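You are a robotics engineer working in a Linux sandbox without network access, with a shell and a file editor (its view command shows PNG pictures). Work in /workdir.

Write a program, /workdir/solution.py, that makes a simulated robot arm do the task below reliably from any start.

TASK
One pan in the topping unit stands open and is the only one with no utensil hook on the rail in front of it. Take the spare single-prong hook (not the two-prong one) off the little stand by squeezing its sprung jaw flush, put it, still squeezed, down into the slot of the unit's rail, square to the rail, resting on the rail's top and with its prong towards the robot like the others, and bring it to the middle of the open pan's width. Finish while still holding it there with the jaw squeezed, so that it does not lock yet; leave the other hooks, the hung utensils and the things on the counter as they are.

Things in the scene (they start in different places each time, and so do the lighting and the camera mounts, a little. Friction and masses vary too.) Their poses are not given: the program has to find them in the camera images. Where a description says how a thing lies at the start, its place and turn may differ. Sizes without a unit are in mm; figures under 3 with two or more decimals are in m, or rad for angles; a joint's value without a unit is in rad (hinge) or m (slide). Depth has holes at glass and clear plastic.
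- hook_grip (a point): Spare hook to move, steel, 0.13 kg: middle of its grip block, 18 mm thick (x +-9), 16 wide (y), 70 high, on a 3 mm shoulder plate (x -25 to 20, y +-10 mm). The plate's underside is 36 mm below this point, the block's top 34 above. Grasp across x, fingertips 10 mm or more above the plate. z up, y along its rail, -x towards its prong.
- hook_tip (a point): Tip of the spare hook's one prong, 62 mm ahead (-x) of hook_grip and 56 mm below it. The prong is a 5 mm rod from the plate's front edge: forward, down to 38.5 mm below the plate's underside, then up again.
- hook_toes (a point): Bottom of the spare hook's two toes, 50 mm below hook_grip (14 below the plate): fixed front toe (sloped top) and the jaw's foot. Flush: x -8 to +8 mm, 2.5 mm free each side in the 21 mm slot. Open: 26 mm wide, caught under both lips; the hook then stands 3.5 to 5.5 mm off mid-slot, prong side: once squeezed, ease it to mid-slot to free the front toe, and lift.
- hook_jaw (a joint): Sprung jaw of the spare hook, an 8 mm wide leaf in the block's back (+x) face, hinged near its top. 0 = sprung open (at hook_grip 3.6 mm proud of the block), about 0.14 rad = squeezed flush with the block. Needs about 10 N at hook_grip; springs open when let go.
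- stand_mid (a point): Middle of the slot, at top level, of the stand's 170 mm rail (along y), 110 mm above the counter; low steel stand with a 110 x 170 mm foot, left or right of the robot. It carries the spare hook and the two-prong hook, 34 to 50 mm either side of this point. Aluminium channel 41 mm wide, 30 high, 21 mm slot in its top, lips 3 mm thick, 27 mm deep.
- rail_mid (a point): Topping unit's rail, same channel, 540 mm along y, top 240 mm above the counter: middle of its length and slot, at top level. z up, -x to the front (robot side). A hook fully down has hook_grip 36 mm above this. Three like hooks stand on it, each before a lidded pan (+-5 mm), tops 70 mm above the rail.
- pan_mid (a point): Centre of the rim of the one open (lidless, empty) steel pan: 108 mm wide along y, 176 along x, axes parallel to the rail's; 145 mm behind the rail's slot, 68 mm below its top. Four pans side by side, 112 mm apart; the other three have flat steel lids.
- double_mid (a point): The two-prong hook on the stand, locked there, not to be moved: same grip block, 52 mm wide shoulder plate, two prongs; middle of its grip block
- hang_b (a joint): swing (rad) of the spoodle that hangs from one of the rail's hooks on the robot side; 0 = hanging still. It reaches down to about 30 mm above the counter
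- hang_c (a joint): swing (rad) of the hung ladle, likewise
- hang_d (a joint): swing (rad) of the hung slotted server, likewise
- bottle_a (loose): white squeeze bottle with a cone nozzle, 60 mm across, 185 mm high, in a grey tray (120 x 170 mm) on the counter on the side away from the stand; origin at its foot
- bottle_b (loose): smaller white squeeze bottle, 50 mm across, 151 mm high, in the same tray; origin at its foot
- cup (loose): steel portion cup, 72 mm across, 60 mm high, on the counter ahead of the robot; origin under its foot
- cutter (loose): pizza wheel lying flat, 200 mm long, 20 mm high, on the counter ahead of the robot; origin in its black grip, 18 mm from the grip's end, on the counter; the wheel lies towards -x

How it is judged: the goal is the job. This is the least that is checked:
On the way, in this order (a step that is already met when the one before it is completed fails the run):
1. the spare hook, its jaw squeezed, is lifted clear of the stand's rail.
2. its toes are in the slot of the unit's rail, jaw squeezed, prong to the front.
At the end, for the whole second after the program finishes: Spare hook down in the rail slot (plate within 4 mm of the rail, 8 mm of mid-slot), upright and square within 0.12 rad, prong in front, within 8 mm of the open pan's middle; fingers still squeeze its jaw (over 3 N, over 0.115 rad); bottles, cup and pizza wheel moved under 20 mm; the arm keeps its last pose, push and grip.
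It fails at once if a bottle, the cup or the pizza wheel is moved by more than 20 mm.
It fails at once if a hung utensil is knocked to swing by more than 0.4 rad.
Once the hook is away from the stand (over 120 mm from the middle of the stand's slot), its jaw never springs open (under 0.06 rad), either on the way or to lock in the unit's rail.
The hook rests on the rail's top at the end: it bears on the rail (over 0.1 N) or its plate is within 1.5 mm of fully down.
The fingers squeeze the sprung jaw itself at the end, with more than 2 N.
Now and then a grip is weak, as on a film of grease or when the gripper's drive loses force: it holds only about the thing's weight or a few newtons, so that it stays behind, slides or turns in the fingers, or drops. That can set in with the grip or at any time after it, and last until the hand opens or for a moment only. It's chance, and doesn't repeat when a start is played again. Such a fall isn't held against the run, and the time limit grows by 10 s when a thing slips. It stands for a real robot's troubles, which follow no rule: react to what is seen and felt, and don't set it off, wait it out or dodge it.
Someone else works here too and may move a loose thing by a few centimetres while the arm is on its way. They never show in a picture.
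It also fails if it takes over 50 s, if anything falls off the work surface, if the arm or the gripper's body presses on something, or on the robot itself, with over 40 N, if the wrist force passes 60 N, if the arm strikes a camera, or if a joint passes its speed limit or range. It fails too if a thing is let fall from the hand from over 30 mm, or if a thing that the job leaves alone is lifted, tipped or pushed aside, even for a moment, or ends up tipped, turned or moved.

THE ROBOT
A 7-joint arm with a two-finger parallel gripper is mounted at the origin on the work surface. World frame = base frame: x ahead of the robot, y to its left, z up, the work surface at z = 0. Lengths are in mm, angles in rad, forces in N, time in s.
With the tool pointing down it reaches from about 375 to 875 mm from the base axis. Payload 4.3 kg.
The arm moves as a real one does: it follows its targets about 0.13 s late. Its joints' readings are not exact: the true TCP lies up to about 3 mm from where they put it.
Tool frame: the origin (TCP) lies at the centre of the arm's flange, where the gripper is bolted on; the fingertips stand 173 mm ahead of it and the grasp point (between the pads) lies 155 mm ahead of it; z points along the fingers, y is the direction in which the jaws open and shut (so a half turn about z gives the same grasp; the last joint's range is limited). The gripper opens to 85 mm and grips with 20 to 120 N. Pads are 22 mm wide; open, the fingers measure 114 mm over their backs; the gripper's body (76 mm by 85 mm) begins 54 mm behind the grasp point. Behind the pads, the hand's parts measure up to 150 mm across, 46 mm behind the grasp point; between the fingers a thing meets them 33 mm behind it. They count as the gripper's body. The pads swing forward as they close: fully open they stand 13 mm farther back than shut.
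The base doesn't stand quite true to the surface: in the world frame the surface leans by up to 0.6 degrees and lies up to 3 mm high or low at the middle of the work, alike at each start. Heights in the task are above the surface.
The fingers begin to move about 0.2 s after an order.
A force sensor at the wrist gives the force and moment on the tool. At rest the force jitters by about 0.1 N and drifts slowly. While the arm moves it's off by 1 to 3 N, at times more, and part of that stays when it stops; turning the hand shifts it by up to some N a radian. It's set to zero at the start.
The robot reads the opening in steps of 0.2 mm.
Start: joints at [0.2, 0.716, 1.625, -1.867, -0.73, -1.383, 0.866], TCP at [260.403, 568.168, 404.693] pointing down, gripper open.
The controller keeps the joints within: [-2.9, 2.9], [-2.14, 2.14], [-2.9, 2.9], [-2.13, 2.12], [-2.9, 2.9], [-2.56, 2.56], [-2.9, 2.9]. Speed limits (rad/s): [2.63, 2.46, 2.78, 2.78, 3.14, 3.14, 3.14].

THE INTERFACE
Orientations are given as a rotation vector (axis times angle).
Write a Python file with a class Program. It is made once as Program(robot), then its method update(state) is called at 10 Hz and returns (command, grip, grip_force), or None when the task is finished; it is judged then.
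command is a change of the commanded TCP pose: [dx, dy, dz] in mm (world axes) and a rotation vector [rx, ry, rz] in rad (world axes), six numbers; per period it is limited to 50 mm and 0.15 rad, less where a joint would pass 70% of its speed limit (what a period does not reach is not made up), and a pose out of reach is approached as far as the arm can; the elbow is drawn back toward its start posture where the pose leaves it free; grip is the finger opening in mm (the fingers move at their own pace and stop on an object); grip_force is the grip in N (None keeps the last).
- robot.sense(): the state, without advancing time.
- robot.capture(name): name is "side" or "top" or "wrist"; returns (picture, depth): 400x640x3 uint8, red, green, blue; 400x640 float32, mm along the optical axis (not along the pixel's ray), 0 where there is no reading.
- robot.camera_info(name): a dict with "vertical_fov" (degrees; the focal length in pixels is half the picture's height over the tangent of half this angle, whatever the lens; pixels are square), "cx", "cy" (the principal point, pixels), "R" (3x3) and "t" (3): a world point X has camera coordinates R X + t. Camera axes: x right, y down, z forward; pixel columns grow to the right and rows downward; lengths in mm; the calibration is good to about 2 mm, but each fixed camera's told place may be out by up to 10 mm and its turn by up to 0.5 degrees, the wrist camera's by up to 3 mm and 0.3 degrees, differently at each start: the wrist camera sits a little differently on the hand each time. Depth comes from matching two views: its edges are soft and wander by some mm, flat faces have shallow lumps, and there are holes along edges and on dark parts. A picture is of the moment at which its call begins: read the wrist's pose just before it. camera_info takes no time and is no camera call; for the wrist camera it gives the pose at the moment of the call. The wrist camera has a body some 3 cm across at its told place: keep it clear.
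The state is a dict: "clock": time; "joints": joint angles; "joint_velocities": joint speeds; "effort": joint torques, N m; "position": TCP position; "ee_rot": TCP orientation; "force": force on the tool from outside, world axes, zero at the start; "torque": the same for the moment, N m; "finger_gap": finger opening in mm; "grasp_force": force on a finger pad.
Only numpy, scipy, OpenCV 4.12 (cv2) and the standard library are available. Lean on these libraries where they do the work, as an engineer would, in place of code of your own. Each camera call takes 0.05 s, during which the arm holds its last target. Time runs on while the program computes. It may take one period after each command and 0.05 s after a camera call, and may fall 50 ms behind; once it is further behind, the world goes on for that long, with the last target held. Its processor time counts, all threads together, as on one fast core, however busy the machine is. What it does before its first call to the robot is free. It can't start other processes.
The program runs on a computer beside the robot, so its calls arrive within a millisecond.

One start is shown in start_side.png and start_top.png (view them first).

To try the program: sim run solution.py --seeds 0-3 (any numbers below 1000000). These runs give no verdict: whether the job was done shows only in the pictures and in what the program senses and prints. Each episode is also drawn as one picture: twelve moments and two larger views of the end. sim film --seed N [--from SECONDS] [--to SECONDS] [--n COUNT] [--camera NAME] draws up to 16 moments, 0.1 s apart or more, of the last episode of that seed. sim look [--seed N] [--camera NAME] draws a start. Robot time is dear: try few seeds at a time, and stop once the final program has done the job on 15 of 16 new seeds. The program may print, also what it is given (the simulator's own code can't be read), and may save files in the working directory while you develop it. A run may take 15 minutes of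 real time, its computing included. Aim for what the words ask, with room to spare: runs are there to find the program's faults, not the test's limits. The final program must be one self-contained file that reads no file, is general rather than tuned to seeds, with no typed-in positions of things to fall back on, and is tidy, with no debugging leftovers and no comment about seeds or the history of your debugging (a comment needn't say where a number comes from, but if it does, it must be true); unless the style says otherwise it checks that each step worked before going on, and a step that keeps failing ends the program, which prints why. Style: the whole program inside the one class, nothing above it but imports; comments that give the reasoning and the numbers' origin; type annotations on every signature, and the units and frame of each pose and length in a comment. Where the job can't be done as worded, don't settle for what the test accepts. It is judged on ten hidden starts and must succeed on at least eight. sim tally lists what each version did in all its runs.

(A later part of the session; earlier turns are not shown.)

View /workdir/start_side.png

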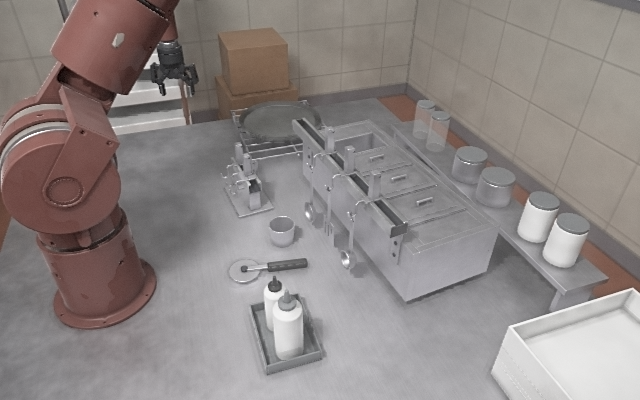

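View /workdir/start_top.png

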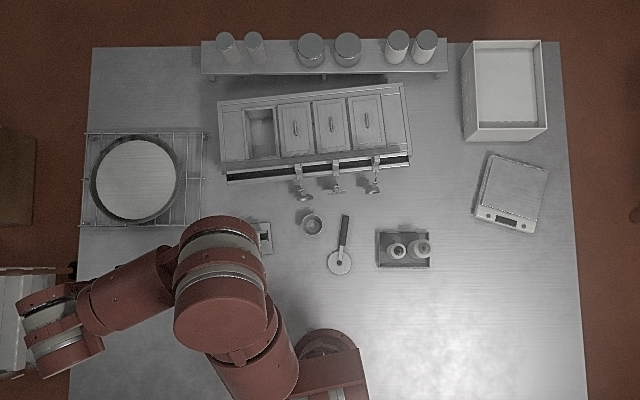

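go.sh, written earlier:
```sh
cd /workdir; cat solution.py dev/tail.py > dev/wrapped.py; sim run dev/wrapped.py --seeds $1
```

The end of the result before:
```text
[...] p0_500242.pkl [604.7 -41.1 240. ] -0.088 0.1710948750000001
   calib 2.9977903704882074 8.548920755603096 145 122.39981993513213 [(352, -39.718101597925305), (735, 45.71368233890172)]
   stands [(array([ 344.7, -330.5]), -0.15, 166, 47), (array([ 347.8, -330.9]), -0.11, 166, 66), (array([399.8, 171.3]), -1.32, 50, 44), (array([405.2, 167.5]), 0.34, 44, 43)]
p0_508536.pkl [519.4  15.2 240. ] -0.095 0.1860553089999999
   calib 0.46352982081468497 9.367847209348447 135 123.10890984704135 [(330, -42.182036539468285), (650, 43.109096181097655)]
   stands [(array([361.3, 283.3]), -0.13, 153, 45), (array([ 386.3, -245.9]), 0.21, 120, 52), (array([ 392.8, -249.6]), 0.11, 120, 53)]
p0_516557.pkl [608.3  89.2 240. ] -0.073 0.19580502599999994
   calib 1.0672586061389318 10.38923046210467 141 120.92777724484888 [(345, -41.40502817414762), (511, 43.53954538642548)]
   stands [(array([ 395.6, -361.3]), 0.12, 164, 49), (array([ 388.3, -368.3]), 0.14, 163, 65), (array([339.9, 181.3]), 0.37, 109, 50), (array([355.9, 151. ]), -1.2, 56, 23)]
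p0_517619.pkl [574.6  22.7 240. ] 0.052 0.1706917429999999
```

```bash
cd /workdir; sh dev/go.sh 1-2; cat > dev/t.py <<'E'
import sys,pickle,numpy as np
np.set_printoptions(precision=1,suppress=True,linewidth=220,floatmode='fixed')
d=pickle.load(open(f'/workdir/dev/runs/{sys.argv[1]}.pkl','rb')); a,b=map(float,sys.argv[2:4])
for st,g,r in d['log']:
    if a<=st['clock']<=b: print(f"{st['clock']:.2f}",st['position'],'g-p',g[:3,3]-st['position'],'F',st['force'],'T',st['torque'],f"gap {st['finger_gap']:.1f} gf {st['grasp_force']:.1f} j2,3,4",*st['joints'][1:4].round(2),[n[0] for t,n in d['notes'] if t==st['clock']] or '')
E
```

```text
seed 1: ran (28.9 s)
  peaks (forces smoothed over 0.04 s; joint_speed as a share of its limit): {'wrist_N': 27.86, 'joint_speed': 0.74}
  printed:
    key 488018
    0.0 calib 0.22 10.032 144 121.079 [(333, -42.38133909011057), (701, 42.82053486490096)]
    0.0 stands [(array([384.5 , 274.57]), 0.19, 149, 46), (array([ 364.94, -295.21]), 0.01, 55, 47), (array([ 367.55, -328.09]), 1.39, 55, 40), (array([ 335.16, -211.52]), -0.77, 46, 39), (array([ 339.41, -238.73]), 1.26, 47, 36)]
    4.8 channel [393.28 274.75 110.6 ] 0.018 66 0.237 [9.28 9.3 ]
    4.8 blocks [array([ -4.5 , -34.51]), array([-4.25, 56.3 ])] [18.0, 52.0]
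    6.9 hover [array([-4.31,  0.82]), array([-4.01, 90.92])] -4.497
    8.6 close
    9.8 ease
    10.7 lift
    20.2 channel [ 611.6  -132.6   239.78] 0.089 102 0.175 [9.7  9.63]
    20.2 pan -0.5 85.0
    21.9 channel [ 611.84 -133.08  239.91] 0.09 96 0.171 [9.39 9.28]
    21.9 pan 0.0 86.0
    22.9 insert
    26.8 down -1.0
seed 2: ran (35.7 s)
  peaks (forces smoothed over 0.04 s; joint_speed as a share of its limit): {'wrist_N': 52.06, 'joint_speed': 0.4}
  printed:
    key 502431
    0.0 calib 2.543 8.73 156 122.174 [(340, -40.17620780565848), (686, 45.26279890430571)]
    0.0 stands [(array([ 390.82, -300.99]), 0.07, 168, 47), (array([ 389.7 , -301.67]), 0.11, 166, 63), (array([398.6 , 242.63]), 0.43, 54, 44), (array([384.54, 316.76]), 0.31, 51, 31)]
    9.9 channel [ 393.47 -300.85  107.19] 0.048 61 0.264 [9.4  9.32]
    9.9 blocks [array([ -4.75, -44.92]), array([-4.61, 33.47])] [19.0, 51.0]
    12.2 hover [array([-4.59, -0.32]), array([-4.76, 78.05])] -4.754
    13.8 close
    15.1 ease
    15.9 lift
    25.2 channel [ 564.25 -108.75  238.82] -0.088 111 0.232 [9.18 9.53]
    25.2 pan 3.75 85.5
    27.7 channel [ 564.4  -105.    238.93] -0.089 99 0.234 [9.51 9.73]
    27.7 pan 0.5 85.0
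    30.1 insert
    33.5 down 1.0
seed 1 drawn, picture: /workdir/pics/film_18_1.png
seed 2 drawn, picture: /workdir/pics/film_18_2.png
2 run
```

```bash
cd /workdir; python3 dev/t.py 502431 11 20; python3 dev/t.py 502431 24 36
```

```bash
cd /workdir; python3 dev/t.py 488018 7.5 14;  python3 dev/t.py 488018 25.5 29
```

View /workdir/pics/film_18_2.png

```text
11.00 [ 391.2 -345.8  369.4] g-p [-0.4 -0.1 -0.2] F [ 0.2  0.6 -0.1] T [-0.0 -0.0  0.0] gap 50.1 gf 0.0 j2,3,4 0.35 1.25 -2.12 
11.10 [ 391.9 -346.3  369.9] g-p [-1.0  0.4 -0.8] F [-0.3  0.8  0.1] T [-0.0  0.0  0.0] gap 50.1 gf 0.0 j2,3,4 0.35 1.25 -2.12 
11.20 [ 392.2 -346.6  370.3] g-p [-1.3  0.7 -1.1] F [0.2 1.0 0.4] T [-0.0 -0.0  0.0] gap 50.1 gf 0.0 j2,3,4 0.35 1.25 -2.12 
11.30 [ 392.5 -346.5  370.3] g-p [-1.6  0.6 -1.1] F [-0.1  0.8  0.3] T [0.0 0.0 0.0] gap 50.1 gf 0.0 j2,3,4 0.35 1.25 -2.12 
11.40 [ 392.5 -346.5  369.9] g-p [-1.6  0.6 -0.7] F [0.3 0.5 0.3] T [ 0.0 -0.0  0.0] gap 50.1 gf 0.0 j2,3,4 0.35 1.24 -2.12 
11.50 [ 391.9 -346.8  369.3] g-p [-1.0  0.8 -0.1] F [-0.1  0.5 -0.1] T [-0.0  0.0  0.0] gap 50.1 gf 0.0 j2,3,4 0.35 1.24 -2.12 
11.60 [ 391.5 -346.9  368.8] g-p [-0.6  1.0  0.4] F [-0.0  0.5 -0.1] T [-0.0  0.0  0.0] gap 50.1 gf 0.0 j2,3,4 0.35 1.23 -2.12 
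11.70 [ 391.5 -346.5  368.4] g-p [-0.6  0.5  0.8] F [ 0.2  0.8 -0.0] T [0.0 0.0 0.0] gap 50.1 gf 0.0 j2,3,4 0.35 1.23 -2.12 
11.80 [ 391.5 -345.9  368.3] g-p [-0.6 -0.0  0.9] F [-0.0  0.9  0.3] T [-0.0  0.0  0.0] gap 50.1 gf 0.0 j2,3,4 0.35 1.23 -2.12 
11.90 [ 391.4 -345.8  368.7] g-p [-0.5 -0.1  0.5] F [0.2 0.5 0.4] T [-0.0  0.0  0.0] gap 50.1 gf 0.0 j2,3,4 0.35 1.23 -2.12 
12.00 [ 391.3 -345.7  369.2] g-p [-0.4 -0.2  0.0] F [0.4 0.5 0.3] T [-0.0  0.0  0.0] gap 50.1 gf 0.0 j2,3,4 0.34 1.23 -2.12 
12.10 [ 391.3 -345.6  369.5] g-p [-0.4 -0.3 -0.3] F [ 0.5  0.6 -0.0] T [-0.0 -0.0  0.0] gap 50.1 gf 0.0 j2,3,4 0.34 1.23 -2.12 
12.20 [ 391.3 -345.6  369.6] g-p [-0.4 -0.4 -1.3] F [0.2 0.6 0.1] T [-0.0  0.0  0.0] gap 50.1 gf 0.0 j2,3,4 0.34 1.23 -2.12 ['hover']
12.35 [ 391.2 -345.9  369.6] g-p [-0.2 -0.1 -4.1] F [0.6 0.5 0.2] T [-0.0  0.0  0.0] gap 50.1 gf 0.0 j2,3,4 0.34 1.23 -2.12 
12.45 [ 391.1 -346.2  369.2] g-p [-0.0  0.2 -8.1] F [0.4 0.5 0.2] T [-0.0  0.0  0.0] gap 50.1 gf 0.0 j2,3,4 0.34 1.22 -2.12 
12.55 [ 391.1 -346.1  367.7] g-p [  0.1   0.1 -12.4] F [ 0.4 -0.1 -0.0] T [-0.0  0.0  0.0] gap 50.1 gf 0.0 j2,3,4 0.34 1.21 -2.12 
12.65 [ 391.1 -345.8  364.0] g-p [  0.3  -0.2 -15.5] F [0.2 0.4 1.0] T [ 0.0 -0.0  0.0] gap 50.1 gf 0.0 j2,3,4 0.35 1.18 -2.12 
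12.75 [ 391.2 -346.1  358.3] g-p [  0.5   0.0 -17.3] F [1.2 0.8 0.8] T [-0.0 -0.0  0.0] gap 50.1 gf 0.0 j2,3,4 0.35 1.14 -2.12 
12.85 [ 391.4 -346.0  351.4] g-p [  0.4  -0.1 -18.1] F [0.3 2.2 1.0] T [-0.0 -0.0  0.0] gap 50.1 gf 0.0 j2,3,4 0.36 1.1 -2.12 
12.95 [ 391.7 -345.9  344.0] g-p [  0.4  -0.2 -18.2] F [ 0.6 -0.2  0.5] T [ 0.0 -0.0  0.0] gap 50.1 gf 0.0 j2,3,4 0.37 1.05 -2.12 
13.05 [ 391.8 -345.9  336.4] g-p [  0.4  -0.3 -17.4] F [0.5 1.2 0.5] T [ 0.0 -0.0  0.0] gap 50.1 gf 0.0 j2,3,4 0.39 1.01 -2.12 
13.15 [ 392.0 -345.8  328.8] g-p [  0.3  -0.3 -15.6] F [1.2 0.5 0.5] T [-0.0 -0.0  0.0] gap 50.1 gf 0.0 j2,3,4 0.4 0.97 -2.12 
13.25 [ 392.2 -345.8  321.7] g-p [  0.3  -0.4 -12.8] F [0.2 1.9 0.5] T [-0.0  0.0  0.0] gap 50.1 gf 0.0 j2,3,4 0.41 0.93 -2.12 
13.35 [ 392.4 -345.8  315.6] g-p [ 0.1 -0.4 -9.4] F [ 0.3  0.8 -1.1] T [-0.0  0.0  0.0] gap 50.1 gf 0.0 j2,3,4 0.42 0.91 -2.12 
13.45 [ 392.8 -345.9  310.7] g-p [-0.3 -0.3 -5.5] F [-0.3  0.6 -0.0] T [-0.0  0.0  0.0] gap 50.1 gf 0.0 j2,3,4 0.43 0.89 -2.12 
13.55 [ 393.2 -346.0  307.4] g-p [-0.6 -0.2 -2.2] F [-0.0  0.8 -0.4] T [-0.0 -0.0  0.0] gap 50.1 gf 0.0 j2,3,4 0.43 0.87 -2.12 
13.65 [ 393.2 -346.1  305.9] g-p [-0.7 -0.1 -0.7] F [0.5 0.7 0.2] T [-0.0 -0.0  0.0] gap 50.1 gf 0.0 j2,3,4 0.44 0.87 -2.12 
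13.75 [ 393.3 -346.3  305.8] g-p [-0.7  0.1 -0.6] F [0.3 0.8 0.1] T [-0.0 -0.0  0.0] gap 50.1 gf 0.0 j2,3,4 0.44 0.87 -2.12 
13.85 [ 393.3 -346.3  305.8] g-p [-0.8  0.1 -0.6] F [0.3 0.4 0.0] T [-0.0  0.0  0.0] gap 50.1 gf 0.0 j2,3,4 0.44 0.87 -2.12 ['close']
14.00 [ 392.8 -346.7  305.7] g-p [-0.2  0.6 -0.5] F [ 0.1  0.4 -0.1] T [-0.0  0.0  0.0] gap 50.1 gf 0.0 j2,3,4 0.44 0.87 -2.12 
14.10 [ 392.5 -346.9  305.6] g-p [ 0.0  0.7 -0.4] F [0.4 0.6 0.1] T [-0.0  0.0  0.0] gap 50.1 gf 0.0 j2,3,4 0.44 0.87 -2.12 
14.20 [ 392.7 -346.7  305.6] g-p [-0.2  0.5 -0.4] F [ 0.2  0.5 -0.1] T [-0.0 -0.0  0.0] gap 36.8 gf 0.0 j2,3,4 0.44 0.86 -2.12 
14.30 [ 392.9 -346.5  305.6] g-p [-0.4  0.3 -0.4] F [-0.8  1.0  2.3] T [ 0.0  0.2 -0.0] gap 21.7 gf 4.6 j2,3,4 0.44 0.86 -2.12 
14.40 [ 393.0 -346.4  305.6] g-p [-0.4  0.2 -0.4] F [-0.7  0.1 10.6] T [-0.1  0.3  0.0] gap 17.5 gf 42.6 j2,3,4 0.44 0.86 -2.12 
14.50 [ 393.0 -346.4  305.6] g-p [-0.4  0.2 -0.4] F [-0.8 -0.0 10.6] T [-0.1  0.3  0.0] gap 17.5 gf 42.6 j2,3,4 0.44 0.86 -2.12 
14.60 [ 393.0 -346.4  305.6] g-p [-0.4  0.2 -0.4] F [-0.6  0.1 10.5] T [-0.1  0.3 -0.0] gap 17.5 gf 42.6 j2,3,4 0.44 0.86 -2.12 
14.70 [ 393.0 -346.4  305.6] g-p [-0.4  0.2 -0.4] F [-0.7  0.2 10.7] T [-0.1  0.3  0.0] gap 17.5 gf 42.6 j2,3,4 0.44 0.86 -2.12 
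14.80 [ 393.0 -346.4  305.6] g-p [-0.4  0.2 -0.4] F [-0.8  0.1 10.5] T [-0.1  0.3  0.0] gap 17.5 gf 42.6 j2,3,4 0.44 0.86 -2.12 
14.90 [ 393.0 -346.4  305.6] g-p [-0.4  0.2 -0.4] F [-0.7  0.3 10.7] T [-0.1  0.3 -0.0] gap 17.5 gf 42.6 j2,3,4 0.44 0.86 -2.12 
15.00 [ 393.0 -346.4  305.6] g-p [-0.4  0.2 -0.4] F [-0.6  0.4 10.6] T [-0.1  0.3  0.0] gap 17.5 gf 42.6 j2,3,4 0.44 0.86 -2.12 
15.10 [ 393.0 -346.4  305.6] g-p [-0.4  0.2 -0.4] F [-0.9  0.3 10.7] T [-0.1  0.3  0.0] gap 17.5 gf 42.6 j2,3,4 0.44 0.86 -2.12 ['ease']
15.25 [ 393.0 -346.4  305.6] g-p [ 0.4  0.3 -0.4] F [-0.7  0.1 10.5] T [-0.1  0.3 -0.0] gap 17.5 gf 42.6 j2,3,4 0.44 0.86 -2.12 
15.35 [ 393.0 -346.4  305.6] g-p [ 1.2  0.3 -0.4] F [-1.0  0.3 10.3] T [-0.1  0.3  0.0] gap 17.5 gf 42.6 j2,3,4 0.44 0.86 -2.12 
15.45 [ 393.2 -346.3  305.6] g-p [ 1.8  0.2 -0.5] F [-0.9  0.2  5.9] T [-0.1  0.3  0.0] gap 17.5 gf 42.2 j2,3,4 0.44 0.86 -2.12 
15.55 [ 393.6 -345.9  305.6] g-p [ 2.2 -0.1 -0.4] F [-2.3 -0.6 14.3] T [-0.3  0.5  0.0] gap 17.5 gf 43.0 j2,3,4 0.44 0.86 -2.12 
15.65 [ 394.1 -345.7  305.5] g-p [ 1.7 -0.4 -0.3] F [-8.1 -0.2 43.4] T [-0.2  1.8  0.0] gap 17.5 gf 46.8 j2,3,4 0.44 0.86 -2.12 
15.75 [ 394.6 -345.5  305.5] g-p [ 1.2 -0.5 -0.3] F [-7.7  0.2 39.4] T [-0.1  1.6  0.0] gap 17.5 gf 46.7 j2,3,4 0.44 0.86 -2.12 
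15.85 [ 395.0 -345.5  305.5] g-p [ 0.8 -0.5 -0.3] F [-8.0  0.3 40.8] T [-0.1  1.7  0.0] gap 17.5 gf 46.6 j2,3,4 0.44 0.86 -2.12 
15.95 [ 395.1 -345.5  305.5] g-p [ 0.7 -0.5  0.2] F [-8.3  0.9 41.7] T [0.0 1.8 0.0] gap 17.5 gf 46.8 j2,3,4 0.44 0.86 -2.12 ['lift']
16.05 [ 395.1 -345.5  305.5] g-p [ 0.7 -0.5  0.7] F [-8.3  1.0 41.7] T [0.0 1.8 0.0] gap 17.5 gf 46.8 j2,3,4 0.44 0.86 -2.12 
16.15 [ 395.1 -345.5  305.5] g-p [ 0.7 -0.5  1.2] F [-8.2  1.0 41.7] T [0.0 1.8 0.0] gap 17.5 gf 46.8 j2,3,4 0.44 0.86 -2.12 
16.25 [ 395.1 -345.5  305.5] g-p [ 0.7 -0.5  1.7] F [-6.1  1.1 38.3] T [0.1 1.4 0.0] gap 17.5 gf 46.5 j2,3,4 0.44 0.86 -2.12 
16.35 [ 395.1 -345.6  305.6] g-p [ 0.7 -0.4  2.1] F [-2.5  2.4 16.9] T [ 0.3  0.6 -0.0] gap 17.5 gf 43.5 j2,3,4 0.44 0.86 -2.12 
16.45 [ 395.1 -345.6  305.6] g-p [ 0.7 -0.4  2.6] F [ 0.2  1.8 14.2] T [0.2 0.0 0.0] gap 17.5 gf 43.0 j2,3,4 0.44 0.86 -2.12 
16.55 [ 395.1 -345.7  305.6] g-p [ 0.7 -0.4  3.1] F [1.2 1.5 5.5] T [ 0.2 -0.1  0.0] gap 17.5 gf 42.0 j2,3,4 0.44 0.86 -2.12 
16.65 [ 394.9 -345.5  305.7] g-p [ 0.9 -0.5  3.5] F [ 0.4  0.5 -0.1] T [-0.0 -0.1  0.0] gap 17.5 gf 41.3 j2,3,4 0.44 0.86 -2.12 
16.75 [ 394.9 -345.1  306.1] g-p [ 0.9 -1.0  3.6] F [-0.4  0.4 -1.1] T [ 0.0  0.0 -0.0] gap 17.5 gf 41.2 j2,3,4 0.44 0.87 -2.12 
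16.85 [ 396.1 -344.7  307.6] g-p [-0.3 -1.3  2.6] F [ 0.4  0.3 -1.2] T [ 0.0 -0.0  0.0] gap 17.5 gf 41.2 j2,3,4 0.44 0.87 -2.11 
16.95 [ 396.8 -344.8  309.1] g-p [-1.0 -1.2  1.6] F [ 0.5  0.5 -1.2] T [ 0.0 -0.0  0.0] gap 17.5 gf 41.2 j2,3,4 0.43 0.87 -2.11 
17.05 [ 396.4 -345.2  310.0] g-p [-0.6 -0.8  1.2] F [ 0.3  0.8 -1.3] T [-0.0 -0.0  0.0] gap 17.5 gf 41.2 j2,3,4 0.43 0.87 -2.11 
17.15 [ 395.8 -345.7  310.6] g-p [-0.0 -0.3  1.1] F [-0.2  0.9 -1.5] T [-0.0  0.0  0.0] gap 17.5 gf 41.2 j2,3,4 0.43 0.87 -2.11 
17.25 [ 395.7 -345.9  311.0] g-p [ 0.1 -0.1  1.2] F [ 0.3  0.9 -1.5] T [-0.0  0.0  0.0] gap 17.5 gf 41.2 j2,3,4 0.43 0.87 -2.11 
17.35 [ 395.7 -346.0  311.5] g-p [ 0.1 -0.1  1.1] F [ 0.2  1.3 -1.4] T [-0.0 -0.0  0.0] gap 17.5 gf 41.2 j2,3,4 0.43 0.87 -2.11 
17.45 [ 395.8 -345.9  312.1] g-p [ 0.0 -0.1  1.1] F [ 0.3  0.8 -1.8] T [-0.0 -0.0  0.0] gap 17.5 gf 41.2 j2,3,4 0.43 0.87 -2.11 
17.55 [ 395.8 -345.9  312.6] g-p [ 0.0 -0.1  2.6] F [ 0.2  0.8 -1.5] T [0.0 0.0 0.0] gap 17.5 gf 41.2 j2,3,4 0.43 0.87 -2.11 
17.65 [ 395.8 -345.9  313.2] g-p [ 0.1 -0.1  4.0] F [ 0.3  0.3 -1.4] T [-0.0 -0.0  0.0] gap 17.5 gf 41.2 j2,3,4 0.43 0.88 -2.11 
17.75 [ 395.6 -345.9  314.5] g-p [ 0.2 -0.2  4.7] F [-0.3  0.4 -2.5] T [-0.0 -0.0  0.0] gap 17.5 gf 41.2 j2,3,4 0.42 0.88 -2.11 
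17.85 [ 395.8 -345.8  316.7] g-p [ 0.0 -0.2  4.5] F [ 0.0  0.9 -1.1] T [-0.0 -0.0  0.0] gap 17.5 gf 41.2 j2,3,4 0.42 0.88 -2.11 
17.95 [ 395.9 -345.9  319.0] g-p [-0.1 -0.1  4.2] F [ 0.0  0.5 -1.4] T [-0.0 -0.0  0.0] gap 17.5 gf 41.2 j2,3,4 0.42 0.88 -2.1 
18.05 [ 395.9 -346.0  321.1] g-p [-0.1 -0.0  4.1] F [ 0.5  0.4 -0.9] T [-0.0 -0.0  0.0] gap 17.5 gf 41.2 j2,3,4 0.41 0.88 -2.1 
18.15 [ 395.8 -346.0  323.0] g-p [ 0.1 -0.0  4.2] F [ 0.4  0.6 -1.8] T [-0.0 -0.0  0.0] gap 17.5 gf 41.2 j2,3,4 0.41 0.89 -2.1 
18.25 [ 395.8 -345.9  324.8] g-p [ 0.0 -0.1  4.4] F [ 0.5  1.0 -1.0] T [-0.0 -0.0  0.0] gap 17.5 gf 41.2 j2,3,4 0.41 0.89 -2.1 
18.35 [ 395.8 -345.9  326.8] g-p [ 0.0 -0.1  4.4] F [ 0.8  0.4 -1.4] T [-0.0 -0.0  0.0] gap 17.5 gf 41.2 j2,3,4 0.4 0.89 -2.1 
18.45 [ 395.8 -345.9  328.8] g-p [ 0.0 -0.1  4.4] F [ 0.4  1.2 -1.4] T [ 0.0 -0.0  0.0] gap 17.5 gf 41.2 j2,3,4 0.4 0.89 -2.09 
18.55 [ 395.8 -345.9  330.8] g-p [ 0.0 -0.1  2.4] F [ 0.1  1.3 -2.2] T [-0.0 -0.0  0.0] gap 17.5 gf 41.2 j2,3,4 0.4 0.9 -2.09 
18.65 [ 395.8 -346.0  332.7] g-p [-0.0 -0.1  0.4] F [ 0.3  0.8 -1.2] T [-0.0  0.0  0.0] gap 17.5 gf 41.2 j2,3,4 0.39 0.9 -2.09 
18.75 [ 396.0 -346.0  333.7] g-p [-0.2  0.0 -0.5] F [ 0.4  0.6 -1.3] T [-0.0 -0.0  0.0] gap 17.5 gf 41.2 j2,3,4 0.39 0.9 -2.09 
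18.85 [ 396.0 -346.1  333.7] g-p [-0.2  0.0  1.8] F [ 0.2  0.6 -1.5] T [-0.0 -0.0  0.0] gap 17.5 gf 41.2 j2,3,4 0.39 0.9 -2.09 
19.00 [ 395.9 -346.0  333.7] g-p [-0.1  0.0  8.7] F [ 0.4  0.7 -1.9] T [-0.0 -0.0  0.0] gap 17.5 gf 41.2 j2,3,4 0.39 0.9 -2.09 
19.10 [ 395.2 -345.7  334.3] g-p [ 0.6 -0.4 19.2] F [ 0.4  0.4 -2.0] T [ 0.0 -0.0  0.0] gap 17.5 gf 41.2 j2,3,4 0.39 0.9 -2.09 
19.20 [ 395.0 -345.4  339.2] g-p [ 0.8 -0.7 29.4] F [-0.7  0.0 -2.0] T [0.0 0.0 0.0] gap 17.5 gf 41.2 j2,3,4 0.38 0.91 -2.08 
19.30 [ 395.4 -345.4  349.8] g-p [ 0.4 -0.6 37.1] F [ 0.5  0.2 -1.9] T [-0.0 -0.0  0.0] gap 17.5 gf 41.2 j2,3,4 0.36 0.92 -2.07 
19.40 [ 395.9 -345.7  365.2] g-p [-0.1 -0.3 42.6] F [-0.2  1.1 -2.4] T [-0.0 -0.0  0.0] gap 17.5 gf 41.2 j2,3,4 0.34 0.93 -2.05 
19.50 [ 395.9 -345.9  383.5] g-p [-0.1 -0.2 47.0] F [ 1.2  0.2 -2.8] T [-0.0 -0.0  0.0] gap 17.5 gf 41.2 j2,3,4 0.31 0.94 -2.03 
19.60 [ 395.8 -345.8  403.9] g-p [ 0.0 -0.2 50.2] F [ 0.2 -0.8 -2.4] T [-0.0 -0.0  0.0] gap 17.5 gf 41.2 j2,3,4 0.28 0.96 -2.0 
19.70 [ 395.7 -345.7  426.2] g-p [ 0.1 -0.3 51.5] F [-0.4  0.5 -2.1] T [ 0.0 -0.0  0.0] gap 17.5 gf 41.2 j2,3,4 0.25 0.97 -1.97 
19.80 [ 395.8 -345.7  449.7] g-p [ 0.0 -0.4 50.6] F [ 0.4  0.1 -0.7] T [ 0.0 -0.0  0.0] gap 17.5 gf 41.2 j2,3,4 0.22 0.98 -1.94 
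19.90 [ 395.8 -345.6  473.5] g-p [-0.0 -0.5 47.7] F [-2.3  1.6 -1.5] T [-0.0  0.0  0.0] gap 17.5 gf 41.2 j2,3,4 0.19 0.99 -1.9 
20.00 [ 396.0 -345.4  496.7] g-p [-0.2 -0.7 42.9] F [-0.8 -1.6 -0.7] T [ 0.0 -0.0  0.0] gap 17.5 gf 41.2 j2,3,4 0.16 1.01 -1.86 
24.05 [ 566.4 -108.2  485.7] g-p [-0.3 -0.7 -2.7] F [ 0.2 -0.6 -2.3] T [-0.0 -0.0  0.0] gap 17.5 gf 41.1 j2,3,4 0.4 1.59 -1.85 
24.15 [ 566.2 -108.8  481.3] g-p [-0.1 -0.1  1.7] F [ 0.4  0.7 -1.8] T [-0.0  0.0  0.0] gap 17.5 gf 41.1 j2,3,4 0.41 1.59 -1.86 
24.25 [ 566.5 -108.8  481.4] g-p [-0.4 -0.1  1.6] F [ 0.3  0.1 -1.5] T [-0.0 -0.0 -0.0] gap 17.5 gf 41.1 j2,3,4 0.41 1.59 -1.86 
24.35 [ 567.2 -107.1  482.7] g-p [-1.1 -1.8  0.3] F [-0.5 -0.0 -1.0] T [ 0.0 -0.0 -0.0] gap 17.5 gf 41.1 j2,3,4 0.41 1.6 -1.86 
24.45 [ 567.8 -106.1  484.3] g-p [-1.7 -2.8 -1.3] F [ 0.1  0.4 -1.2] T [ 0.0 -0.0  0.0] gap 17.5 gf 41.1 j2,3,4 0.41 1.61 -1.86 
24.55 [ 567.7 -107.0  485.2] g-p [-1.6 -2.0 -2.2] F [ 0.6  0.3 -0.8] T [-0.0 -0.0  0.0] gap 17.5 gf 41.1 j2,3,4 0.41 1.62 -1.86 
24.65 [ 566.8 -108.9  484.8] g-p [-0.8 -0.0 -1.8] F [ 0.7 -0.2 -1.3] T [-0.0 -0.0  0.0] gap 17.5 gf 41.1 j2,3,4 0.41 1.62 -1.86 
24.75 [ 566.1 -110.1  483.5] g-p [ 0.0  1.2 -0.5] F [-0.1  0.3 -1.7] T [-0.0 -0.0  0.0] gap 17.5 gf 41.1 j2,3,4 0.42 1.63 -1.87 
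24.85 [ 565.6 -110.3  482.6] g-p [0.4 1.4 0.4] F [ 0.1  0.5 -1.4] T [-0.0 -0.0  0.0] gap 17.5 gf 41.1 j2,3,4 0.42 1.63 -1.87 
24.95 [ 565.6 -110.0  482.4] g-p [0.5 1.1 0.6] F [ 0.6  0.9 -1.2] T [ 0.0 -0.0  0.0] gap 17.5 gf 41.1 j2,3,4 0.42 1.64 -1.87 
25.05 [ 565.7 -109.5  482.6] g-p [0.4 0.6 0.4] F [ 0.1  0.4 -1.5] T [ 0.0 -0.0  0.0] gap 17.5 gf 41.1 j2,3,4 0.43 1.64 -1.87 
25.15 [ 565.7 -109.2  482.8] g-p [0.4 0.3 0.2] F [ 0.3  0.7 -1.6] T [-0.0 -0.0  0.0] gap 17.5 gf 41.1 j2,3,4 0.43 1.65 -1.87 
25.25 [ 565.7 -109.1  482.8] g-p [ 0.2  0.8 -2.9] F [ 0.2  0.4 -1.5] T [-0.0 -0.0  0.0] gap 17.5 gf 41.1 j2,3,4 0.43 1.65 -1.87 ['channel', 'pan']
25.40 [ 565.7 -109.1  482.6] g-p [ -0.4   2.2 -10.2] F [ 0.4  0.7 -1.2] T [-0.0 -0.0  0.0] gap 17.5 gf 41.1 j2,3,4 0.43 1.66 -1.87 
25.50 [ 565.0 -109.6  480.6] g-p [ -0.3   4.0 -15.7] F [-0.7  0.6 -0.2] T [ 0.0 -0.0  0.0] gap 17.5 gf 41.1 j2,3,4 0.44 1.66 -1.88 
25.60 [ 564.2 -109.8  475.1] g-p [  0.4   4.8 -13.3] F [-0.2 -0.3 -0.1] T [-0.0  0.0  0.0] gap 17.5 gf 41.1 j2,3,4 0.44 1.66 -1.89 
25.70 [ 563.8 -107.6  467.2] g-p [ 0.7  2.6 -5.4] F [-0.2  0.4 -0.1] T [ 0.0 -0.0  0.0] gap 17.5 gf 41.1 j2,3,4 0.45 1.66 -1.9 
25.80 [ 562.9 -106.2  461.3] g-p [1.7 1.2 0.6] F [-0.6  0.6 -1.5] T [0.0 0.0 0.0] gap 17.5 gf 41.1 j2,3,4 0.46 1.65 -1.92 
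25.90 [ 563.1 -105.7  460.1] g-p [1.5 0.7 1.7] F [ 0.4  0.2 -1.3] T [ 0.0 -0.0  0.0] gap 17.5 gf 41.1 j2,3,4 0.46 1.65 -1.92 
26.00 [ 563.3 -105.9  460.2] g-p [1.3 0.9 1.7] F [ 0.4  0.4 -1.1] T [-0.0 -0.0 -0.0] gap 17.5 gf 41.1 j2,3,4 0.46 1.65 -1.92 
26.10 [ 563.6 -105.7  460.5] g-p [1.0 0.7 1.3] F [ 0.0 -0.1 -0.9] T [-0.0 -0.0  0.0] gap 17.5 gf 41.1 j2,3,4 0.46 1.65 -1.92 
26.20 [ 564.1 -104.3  461.1] g-p [ 0.5 -0.8  0.7] F [-0.0  0.4 -1.6] T [-0.0 -0.0  0.0] gap 17.5 gf 41.1 j2,3,4 0.46 1.66 -1.92 
26.30 [ 564.7 -102.9  461.6] g-p [-0.1 -2.1  0.2] F [-0.4  0.3 -1.5] T [ 0.0 -0.0 -0.0] gap 17.5 gf 41.1 j2,3,4 0.46 1.66 -1.92 
26.40 [ 565.5 -102.3  462.1] g-p [-1.0 -2.7 -0.3] F [-0.1  0.7 -1.4] T [ 0.0 -0.0 -0.0] gap 17.5 gf 41.1 j2,3,4 0.47 1.66 -1.92 
26.50 [ 565.8 -103.2  462.5] g-p [-1.2 -1.8 -0.6] F [-0.0  0.8 -1.3] T [ 0.0 -0.0  0.0] gap 17.5 gf 41.1 j2,3,4 0.47 1.67 -1.91 
26.60 [ 565.4 -104.8  462.6] g-p [-0.9 -0.2 -0.8] F [-0.0  0.4 -1.5] T [-0.0 -0.0  0.0] gap 17.5 gf 41.1 j2,3,4 0.47 1.67 -1.91 
26.70 [ 565.2 -105.8  462.7] g-p [-0.6  0.8 -0.9] F [-0.1  0.5 -1.8] T [-0.0 -0.0  0.0] gap 17.5 gf 41.1 j2,3,4 0.47 1.67 -1.91 
26.80 [ 565.2 -106.3  463.0] g-p [-0.6  1.3 -1.1] F [-0.1  0.4 -1.2] T [-0.0 -0.0  0.0] gap 17.5 gf 41.1 j2,3,4 0.47 1.67 -1.91 
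26.90 [ 565.3 -106.2  463.1] g-p [-0.7  1.2 -1.3] F [ 0.0  0.3 -1.3] T [-0.0 -0.0  0.0] gap 17.5 gf 41.1 j2,3,4 0.47 1.68 -1.91 
27.00 [ 565.4 -106.0  463.3] g-p [-0.9  1.0 -1.4] F [-0.3  0.5 -1.6] T [-0.0 -0.0  0.0] gap 17.5 gf 41.1 j2,3,4 0.47 1.68 -1.91 
27.10 [ 565.6 -105.8  463.3] g-p [-1.0  0.8 -1.5] F [ 0.2  0.7 -1.4] T [-0.0 -0.0  0.0] gap 17.5 gf 41.1 j2,3,4 0.48 1.68 -1.91 
27.20 [ 565.7 -105.6  463.3] g-p [-1.2  0.6 -1.5] F [ 0.1  0.3 -1.5] T [-0.0 -0.0  0.0] gap 17.5 gf 41.1 j2,3,4 0.48 1.68 -1.91 
27.30 [ 565.2 -105.5  462.6] g-p [-0.6  0.4 -0.8] F [ 0.3  0.4 -1.3] T [-0.0 -0.0  0.0] gap 17.5 gf 41.1 j2,3,4 0.48 1.68 -1.92 
27.40 [ 564.3 -105.3  461.6] g-p [0.2 0.3 0.2] F [-0.3  0.5 -1.1] T [-0.0 -0.0  0.0] gap 17.5 gf 41.1 j2,3,4 0.48 1.68 -1.92 
27.50 [ 563.9 -105.3  461.1] g-p [0.6 0.2 0.7] F [ 0.3  0.3 -1.4] T [ 0.0 -0.0 -0.0] gap 17.5 gf 41.1 j2,3,4 0.48 1.69 -1.92 
27.60 [ 563.9 -105.3  461.1] g-p [0.6 0.2 0.7] F [ 0.2  0.1 -1.2] T [-0.0 -0.0  0.0] gap 17.5 gf 41.1 j2,3,4 0.48 1.69 -1.92 
27.70 [ 564.0 -105.3  461.2] g-p [ 0.5  0.5 -2.8] F [ 0.1  0.1 -1.1] T [ 0.0 -0.0  0.0] gap 17.5 gf 41.1 j2,3,4 0.48 1.69 -1.92 ['channel', 'pan']
27.85 [ 564.1 -105.2  461.1] g-p [ 0.4  0.7 -6.2] F [-0.1  0.3 -0.9] T [ 0.0 -0.0 -0.0] gap 17.5 gf 41.1 j2,3,4 0.48 1.69 -1.92 
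27.95 [ 563.7 -105.9  459.6] g-p [ 0.8  1.5 -4.6] F [ 0.4  1.0 -1.1] T [ 0.0 -0.0  0.0] gap 17.5 gf 41.1 j2,3,4 0.49 1.69 -1.92 
28.05 [ 562.9 -106.5  456.4] g-p [ 1.5  2.0 -1.5] F [-0.4 -0.7 -1.8] T [-0.0 -0.0  0.0] gap 17.5 gf 41.1 j2,3,4 0.49 1.69 -1.93 
28.15 [ 562.9 -106.0  454.2] g-p [1.6 1.6 0.8] F [-0.1  0.1 -1.6] T [ 0.0 -0.0  0.0] gap 17.5 gf 41.1 j2,3,4 0.49 1.69 -1.93 
28.25 [ 563.1 -105.5  453.8] g-p [1.3 1.0 1.2] F [ 0.6 -0.1 -1.3] T [-0.0 -0.0  0.0] gap 17.5 gf 41.1 j2,3,4 0.5 1.69 -1.93 
28.35 [ 563.4 -104.7  453.8] g-p [1.0 0.2 1.1] F [ 0.2  0.1 -0.8] T [-0.0 -0.0  0.0] gap 17.5 gf 41.1 j2,3,4 0.5 1.69 -1.93 
28.45 [ 563.7 -104.2  453.8] g-p [ 0.8 -0.3  1.1] F [ 0.2  0.7 -1.2] T [ 0.0 -0.0  0.0] gap 17.5 gf 41.1 j2,3,4 0.5 1.69 -1.93 
28.55 [ 563.8 -104.2  453.6] g-p [ 0.6 -0.2  1.3] F [ 0.1  0.4 -1.0] T [ 0.0 -0.0  0.0] gap 17.5 gf 41.1 j2,3,4 0.5 1.69 -1.93 
28.65 [ 564.0 -104.5  453.3] g-p [ 0.5 -0.0  1.6] F [ 0.5  0.1 -1.3] T [-0.0 -0.0  0.0] gap 17.5 gf 41.1 j2,3,4 0.5 1.69 -1.93 
28.75 [ 564.4 -104.2  453.6] g-p [ 0.1 -0.3  1.4] F [ 0.3  0.6 -1.4] T [-0.0 -0.0  0.0] gap 17.5 gf 41.1 j2,3,4 0.5 1.69 -1.93 
28.85 [ 565.3 -103.1  454.8] g-p [-0.9 -1.3  0.2] F [ 0.4  0.7 -0.9] T [ 0.0 -0.0  0.0] gap 17.5 gf 41.1 j2,3,4 0.5 1.69 -1.93 
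28.95 [ 565.6 -102.5  455.7] g-p [-1.1 -2.0 -0.8] F [ 0.1  0.4 -1.1] T [-0.0 -0.0  0.0] gap 17.5 gf 41.1 j2,3,4 0.5 1.7 -1.93 
29.05 [ 565.6 -102.2  456.0] g-p [-1.1 -2.3 -1.1] F [ 0.3  0.1 -1.1] T [-0.0 -0.0 -0.0] gap 17.5 gf 41.1 j2,3,4 0.5 1.7 -1.93 
29.15 [ 565.6 -102.4  456.1] g-p [-1.1 -2.1 -1.2] F [ 0.3  0.5 -1.1] T [ 0.0 -0.0 -0.0] gap 17.5 gf 41.1 j2,3,4 0.5 1.7 -1.93 
29.25 [ 565.4 -103.6  456.2] g-p [-1.0 -0.9 -1.2] F [ 0.1  0.2 -1.1] T [ 0.0 -0.0  0.0] gap 17.5 gf 41.1 j2,3,4 0.5 1.7 -1.93 
29.35 [ 565.3 -104.9  456.2] g-p [-0.8  0.4 -1.3] F [ 0.1  0.4 -1.1] T [-0.0 -0.0  0.0] gap 17.5 gf 41.1 j2,3,4 0.5 1.7 -1.93 
29.45 [ 565.3 -105.7  456.3] g-p [-0.8  1.2 -1.3] F [ 0.4  0.5 -1.1] T [-0.0  0.0  0.0] gap 17.5 gf 41.1 j2,3,4 0.5 1.7 -1.93 
29.55 [ 565.3 -105.9  456.3] g-p [-0.9  1.4 -1.4] F [ 0.3  0.5 -1.1] T [-0.0 -0.0  0.0] gap 17.5 gf 41.1 j2,3,4 0.5 1.71 -1.93 
29.65 [ 565.3 -105.7  456.2] g-p [-0.8  1.2 -1.2] F [ 0.4  0.1 -0.6] T [-0.0 -0.0  0.0] gap 17.5 gf 41.1 j2,3,4 0.51 1.71 -1.93 
29.75 [ 564.6 -105.3  455.3] g-p [-0.1  0.8 -0.4] F [-0.2  0.6 -1.4] T [-0.0 -0.0  0.0] gap 17.5 gf 41.1 j2,3,4 0.51 1.71 -1.93 
29.85 [ 563.9 -105.0  454.5] g-p [0.5 0.5 0.4] F [ 0.0  0.5 -1.6] T [ 0.0 -0.0  0.0] gap 17.5 gf 41.1 j2,3,4 0.51 1.71 -1.94 
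29.95 [ 563.8 -104.8  454.3] g-p [0.7 0.3 0.7] F [-0.2  0.3 -1.2] T [-0.0 -0.0  0.0] gap 17.5 gf 41.1 j2,3,4 0.51 1.71 -1.94 
30.05 [ 563.8 -104.6  454.3] g-p [0.6 0.1 0.6] F [ 0.3  0.2 -0.9] T [-0.0 -0.0  0.0] gap 17.5 gf 41.1 j2,3,4 0.51 1.71 -1.94 ['insert']
30.15 [ 563.9 -104.5  454.3] g-p [0.6 0.0 0.1] F [ 0.1  0.4 -1.2] T [ 0.0 -0.0  0.0] gap 17.5 gf 41.1 j2,3,4 0.51 1.71 -1.94 
30.25 [ 563.9 -104.5  454.3] g-p [ 0.5  0.0 -0.4] F [-0.1  0.6 -1.2] T [-0.0 -0.0  0.0] gap 17.5 gf 41.1 j2,3,4 0.51 1.71 -1.94 
30.35 [ 564.1 -104.7  454.2] g-p [ 0.4  0.2 -0.8] F [ 0.0  0.3 -1.0] T [-0.0 -0.0  0.0] gap 17.5 gf 41.1 j2,3,4 0.51 1.71 -1.94 
30.45 [ 563.9 -104.9  453.6] g-p [ 0.6  0.4 -0.7] F [ 0.3  0.1 -1.3] T [-0.0 -0.0  0.0] gap 17.5 gf 41.1 j2,3,4 0.51 1.71 -1.94 
30.55 [ 563.6 -105.1  452.8] g-p [ 0.8  0.6 -0.4] F [ 0.3  0.6 -1.4] T [ 0.0 -0.0  0.0] gap 17.5 gf 41.1 j2,3,4 0.51 1.71 -1.94 
30.65 [ 563.5 -105.2  452.3] g-p [ 0.9  0.7 -0.4] F [-0.3  0.3 -1.2] T [ 0.0 -0.0  0.0] gap 17.5 gf 41.1 j2,3,4 0.51 1.71 -1.94 
30.75 [ 563.5 -105.4  451.9] g-p [ 0.9  0.9 -0.5] F [ 0.1  0.4 -1.2] T [-0.0 -0.0  0.0] gap 17.5 gf 41.1 j2,3,4 0.52 1.71 -1.94 
30.85 [ 563.5 -105.6  451.4] g-p [ 1.0  1.1 -0.5] F [ 0.1  0.4 -1.3] T [-0.0 -0.0  0.0] gap 17.5 gf 41.1 j2,3,4 0.52 1.71 -1.94 
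30.95 [ 563.4 -105.7  450.9] g-p [ 1.1  1.2 -0.5] F [ 0.0  0.1 -1.2] T [-0.0 -0.0  0.0] gap 17.5 gf 41.1 j2,3,4 0.52 1.71 -1.94 
31.05 [ 563.2 -105.9  450.4] g-p [ 1.2  1.4 -0.5] F [ 0.3  0.3 -1.5] T [ 0.0 -0.0  0.0] gap 17.5 gf 41.1 j2,3,4 0.52 1.71 -1.94 
31.15 [ 563.2 -106.1  449.9] g-p [ 1.3  1.6 -0.5] F [ 0.3  0.7 -1.2] T [-0.0 -0.0 -0.0] gap 17.5 gf 41.1 j2,3,4 0.52 1.71 -1.94 
31.25 [ 563.2 -106.2  449.4] g-p [ 1.2  1.7 -0.5] F [ 0.4  0.1 -1.2] T [-0.0 -0.0  0.0] gap 17.5 gf 41.1 j2,3,4 0.52 1.71 -1.94 
31.35 [ 563.4 -106.2  448.9] g-p [ 1.0  1.7 -0.5] F [ 0.1 -0.0 -1.2] T [-0.0 -0.0  0.0] gap 17.5 gf 41.1 j2,3,4 0.52 1.71 -1.95 
31.45 [ 563.5 -105.9  448.4] g-p [ 0.9  1.4 -0.5] F [ 0.4  0.4 -1.3] T [-0.0 -0.0  0.0] gap 17.5 gf 41.1 j2,3,4 0.52 1.71 -1.95 
31.55 [ 563.6 -105.3  447.9] g-p [ 0.8  0.8 -0.5] F [-0.2  0.5 -1.8] T [ 0.0 -0.0  0.0] gap 17.5 gf 41.1 j2,3,4 0.52 1.71 -1.95 
31.65 [ 563.8 -104.9  447.4] g-p [ 0.7  0.4 -0.5] F [ 0.6  0.3 -0.9] T [ 0.0 -0.0 -0.0] gap 17.5 gf 41.1 j2,3,4 0.53 1.71 -1.95 
31.75 [ 563.8 -104.7  447.0] g-p [ 0.6  0.2 -0.5] F [ 0.6 -0.2 -1.3] T [-0.0 -0.0  0.0] gap 17.5 gf 41.1 j2,3,4 0.53 1.71 -1.95 
31.85 [ 563.8 -104.6  446.5] g-p [ 0.6  0.1 -0.6] F [ 0.4  0.7 -1.4] T [-0.0 -0.0  0.0] gap 17.5 gf 41.1 j2,3,4 0.53 1.71 -1.95 
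31.95 [ 563.8 -104.6  446.0] g-p [ 0.6  0.1 -0.6] F [-0.1  0.4 -1.5] T [-0.0 -0.0  0.0] gap 17.5 gf 41.1 j2,3,4 0.53 1.71 -1.95 
32.05 [ 563.9 -104.5  445.5] g-p [ 0.6  0.0 -0.6] F [ 0.0  0.5 -1.4] T [-0.0 -0.0  0.0] gap 17.5 gf 41.1 j2,3,4 0.53 1.71 -1.95 
32.15 [ 563.9 -104.5  445.1] g-p [ 0.6 -0.0 -0.6] F [ 0.0  0.5 -1.2] T [-0.0 -0.0  0.0] gap 17.5 gf 41.1 j2,3,4 0.53 1.71 -1.95 
32.25 [ 563.9 -104.4  444.6] g-p [ 0.5 -0.1 -0.7] F [-0.0  0.4 -1.3] T [-0.0 -0.0  0.0] gap 17.5 gf 41.1 j2,3,4 0.53 1.71 -1.95 
32.35 [ 563.9 -104.3  444.1] g-p [ 0.5 -0.2 -0.7] F [ 0.1  0.7 -1.0] T [-0.0 -0.0  0.0] gap 17.5 gf 41.1 j2,3,4 0.53 1.71 -1.95 
32.45 [ 563.9 -104.2  443.7] g-p [ 0.5 -0.3 -0.8] F [-0.0  0.7 -1.1] T [ 0.0 -0.0  0.0] gap 17.5 gf 41.1 j2,3,4 0.53 1.71 -1.96 
32.55 [ 564.0 -104.1  443.2] g-p [ 0.5 -0.4 -0.8] F [-0.2  0.7 -1.0] T [-0.0 -0.0  0.0] gap 17.5 gf 41.1 j2,3,4 0.53 1.71 -1.96 
32.65 [ 564.0 -104.0  442.8] g-p [ 0.5 -0.5 -0.9] F [-0.4  0.2 -1.4] T [-0.0 -0.0 -0.0] gap 17.5 gf 41.1 j2,3,4 0.53 1.71 -1.96 
32.75 [ 564.0 -103.9  442.3] g-p [ 0.4 -0.6 -0.9] F [ 0.1  0.3 -1.1] T [-0.0 -0.0  0.0] gap 17.5 gf 41.1 j2,3,4 0.54 1.71 -1.96 
32.85 [ 564.0 -104.1  441.7] g-p [ 0.5 -0.4 -0.8] F [-0.1  0.8 -1.1] T [-0.0 -0.0  0.0] gap 17.5 gf 41.1 j2,3,4 0.54 1.71 -1.96 
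32.95 [ 563.9 -104.5  441.0] g-p [ 0.6 -0.0 -0.6] F [-0.2  0.5 -1.2] T [-0.0 -0.0 -0.0] gap 17.5 gf 41.1 j2,3,4 0.54 1.71 -1.96 
33.05 [ 563.8 -104.7  440.4] g-p [ 0.6  0.2 -0.5] F [-0.1  0.4 -1.0] T [-0.0 -0.0  0.0] gap 17.5 gf 41.1 j2,3,4 0.54 1.71 -1.96 
33.15 [ 563.8 -104.6  440.0] g-p [ 0.6  0.1 -0.5] F [-0.1  0.2 -1.0] T [-0.0 -0.0  0.0] gap 17.5 gf 41.1 j2,3,4 0.54 1.71 -1.96 
33.25 [ 563.8 -104.6  439.5] g-p [ 0.6  0.1 -0.5] F [ 0.1 -0.1 -1.3] T [-0.0 -0.0 -0.0] gap 17.5 gf 41.1 j2,3,4 0.54 1.71 -1.96 
33.35 [ 563.8 -104.7  439.0] g-p [ 0.6  0.2 -0.5] F [ 0.4  0.4 -1.1] T [-0.0 -0.0  0.0] gap 17.5 gf 41.1 j2,3,4 0.54 1.71 -1.96 
33.45 [ 563.8 -104.7  438.4] g-p [ 0.6  0.2 -0.5] F [ 0.3  0.3 -1.2] T [-0.0 -0.0  0.0] gap 17.5 gf 41.1 j2,3,4 0.54 1.71 -1.96 
33.55 [ 563.8 -104.7  438.0] g-p [ 0.6  0.2 -0.0] F [-2.4  1.1 12.4] T [0.1 0.4 0.0] gap 17.5 gf 42.7 j2,3,4 0.54 1.71 -1.96 ['down']
33.65 [ 564.0 -104.7  437.9] g-p [0.4 0.2 0.0] F [-5.3  1.6 28.1] T [ 0.2  1.1 -0.0] gap 17.5 gf 45.0 j2,3,4 0.54 1.71 -1.96 
33.75 [ 564.1 -104.6  437.9] g-p [0.4 0.1 0.0] F [-5.3  1.4 28.2] T [ 0.2  1.1 -0.0] gap 17.5 gf 45.0 j2,3,4 0.54 1.71 -1.96 
33.85 [ 564.1 -104.7  437.9] g-p [0.4 0.2 0.0] F [-6.5  1.9 31.0] T [0.3 1.3 0.0] gap 17.5 gf 45.4 j2,3,4 0.54 1.71 -1.96 
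33.95 [ 564.1 -104.7  437.9] g-p [0.3 0.2 0.0] F [-6.6  1.7 34.0] T [0.3 1.4 0.0] gap 17.5 gf 45.7 j2,3,4 0.54 1.71 -1.96 
34.05 [ 564.1 -104.7  437.9] g-p [0.3 0.2 0.1] F [-7.6  2.8 37.4] T [ 0.5  1.6 -0.0] gap 17.5 gf 46.2 j2,3,4 0.54 1.71 -1.96 
34.15 [ 564.1 -104.7  437.8] g-p [0.3 0.2 0.1] F [-8.8  2.9 41.6] T [0.5 1.8 0.0] gap 17.5 gf 46.7 j2,3,4 0.54 1.71 -1.96 
34.25 [ 564.2 -104.7  437.8] g-p [0.3 0.2 0.1] F [-7.9  3.2 43.1] T [ 0.6  1.7 -0.0] gap 17.5 gf 46.9 j2,3,4 0.54 1.71 -1.96 
34.35 [ 564.2 -104.7  437.8] g-p [0.3 0.3 0.1] F [-9.1  3.5 47.8] T [0.6 1.9 0.0] gap 17.5 gf 47.4 j2,3,4 0.54 1.71 -1.96
```

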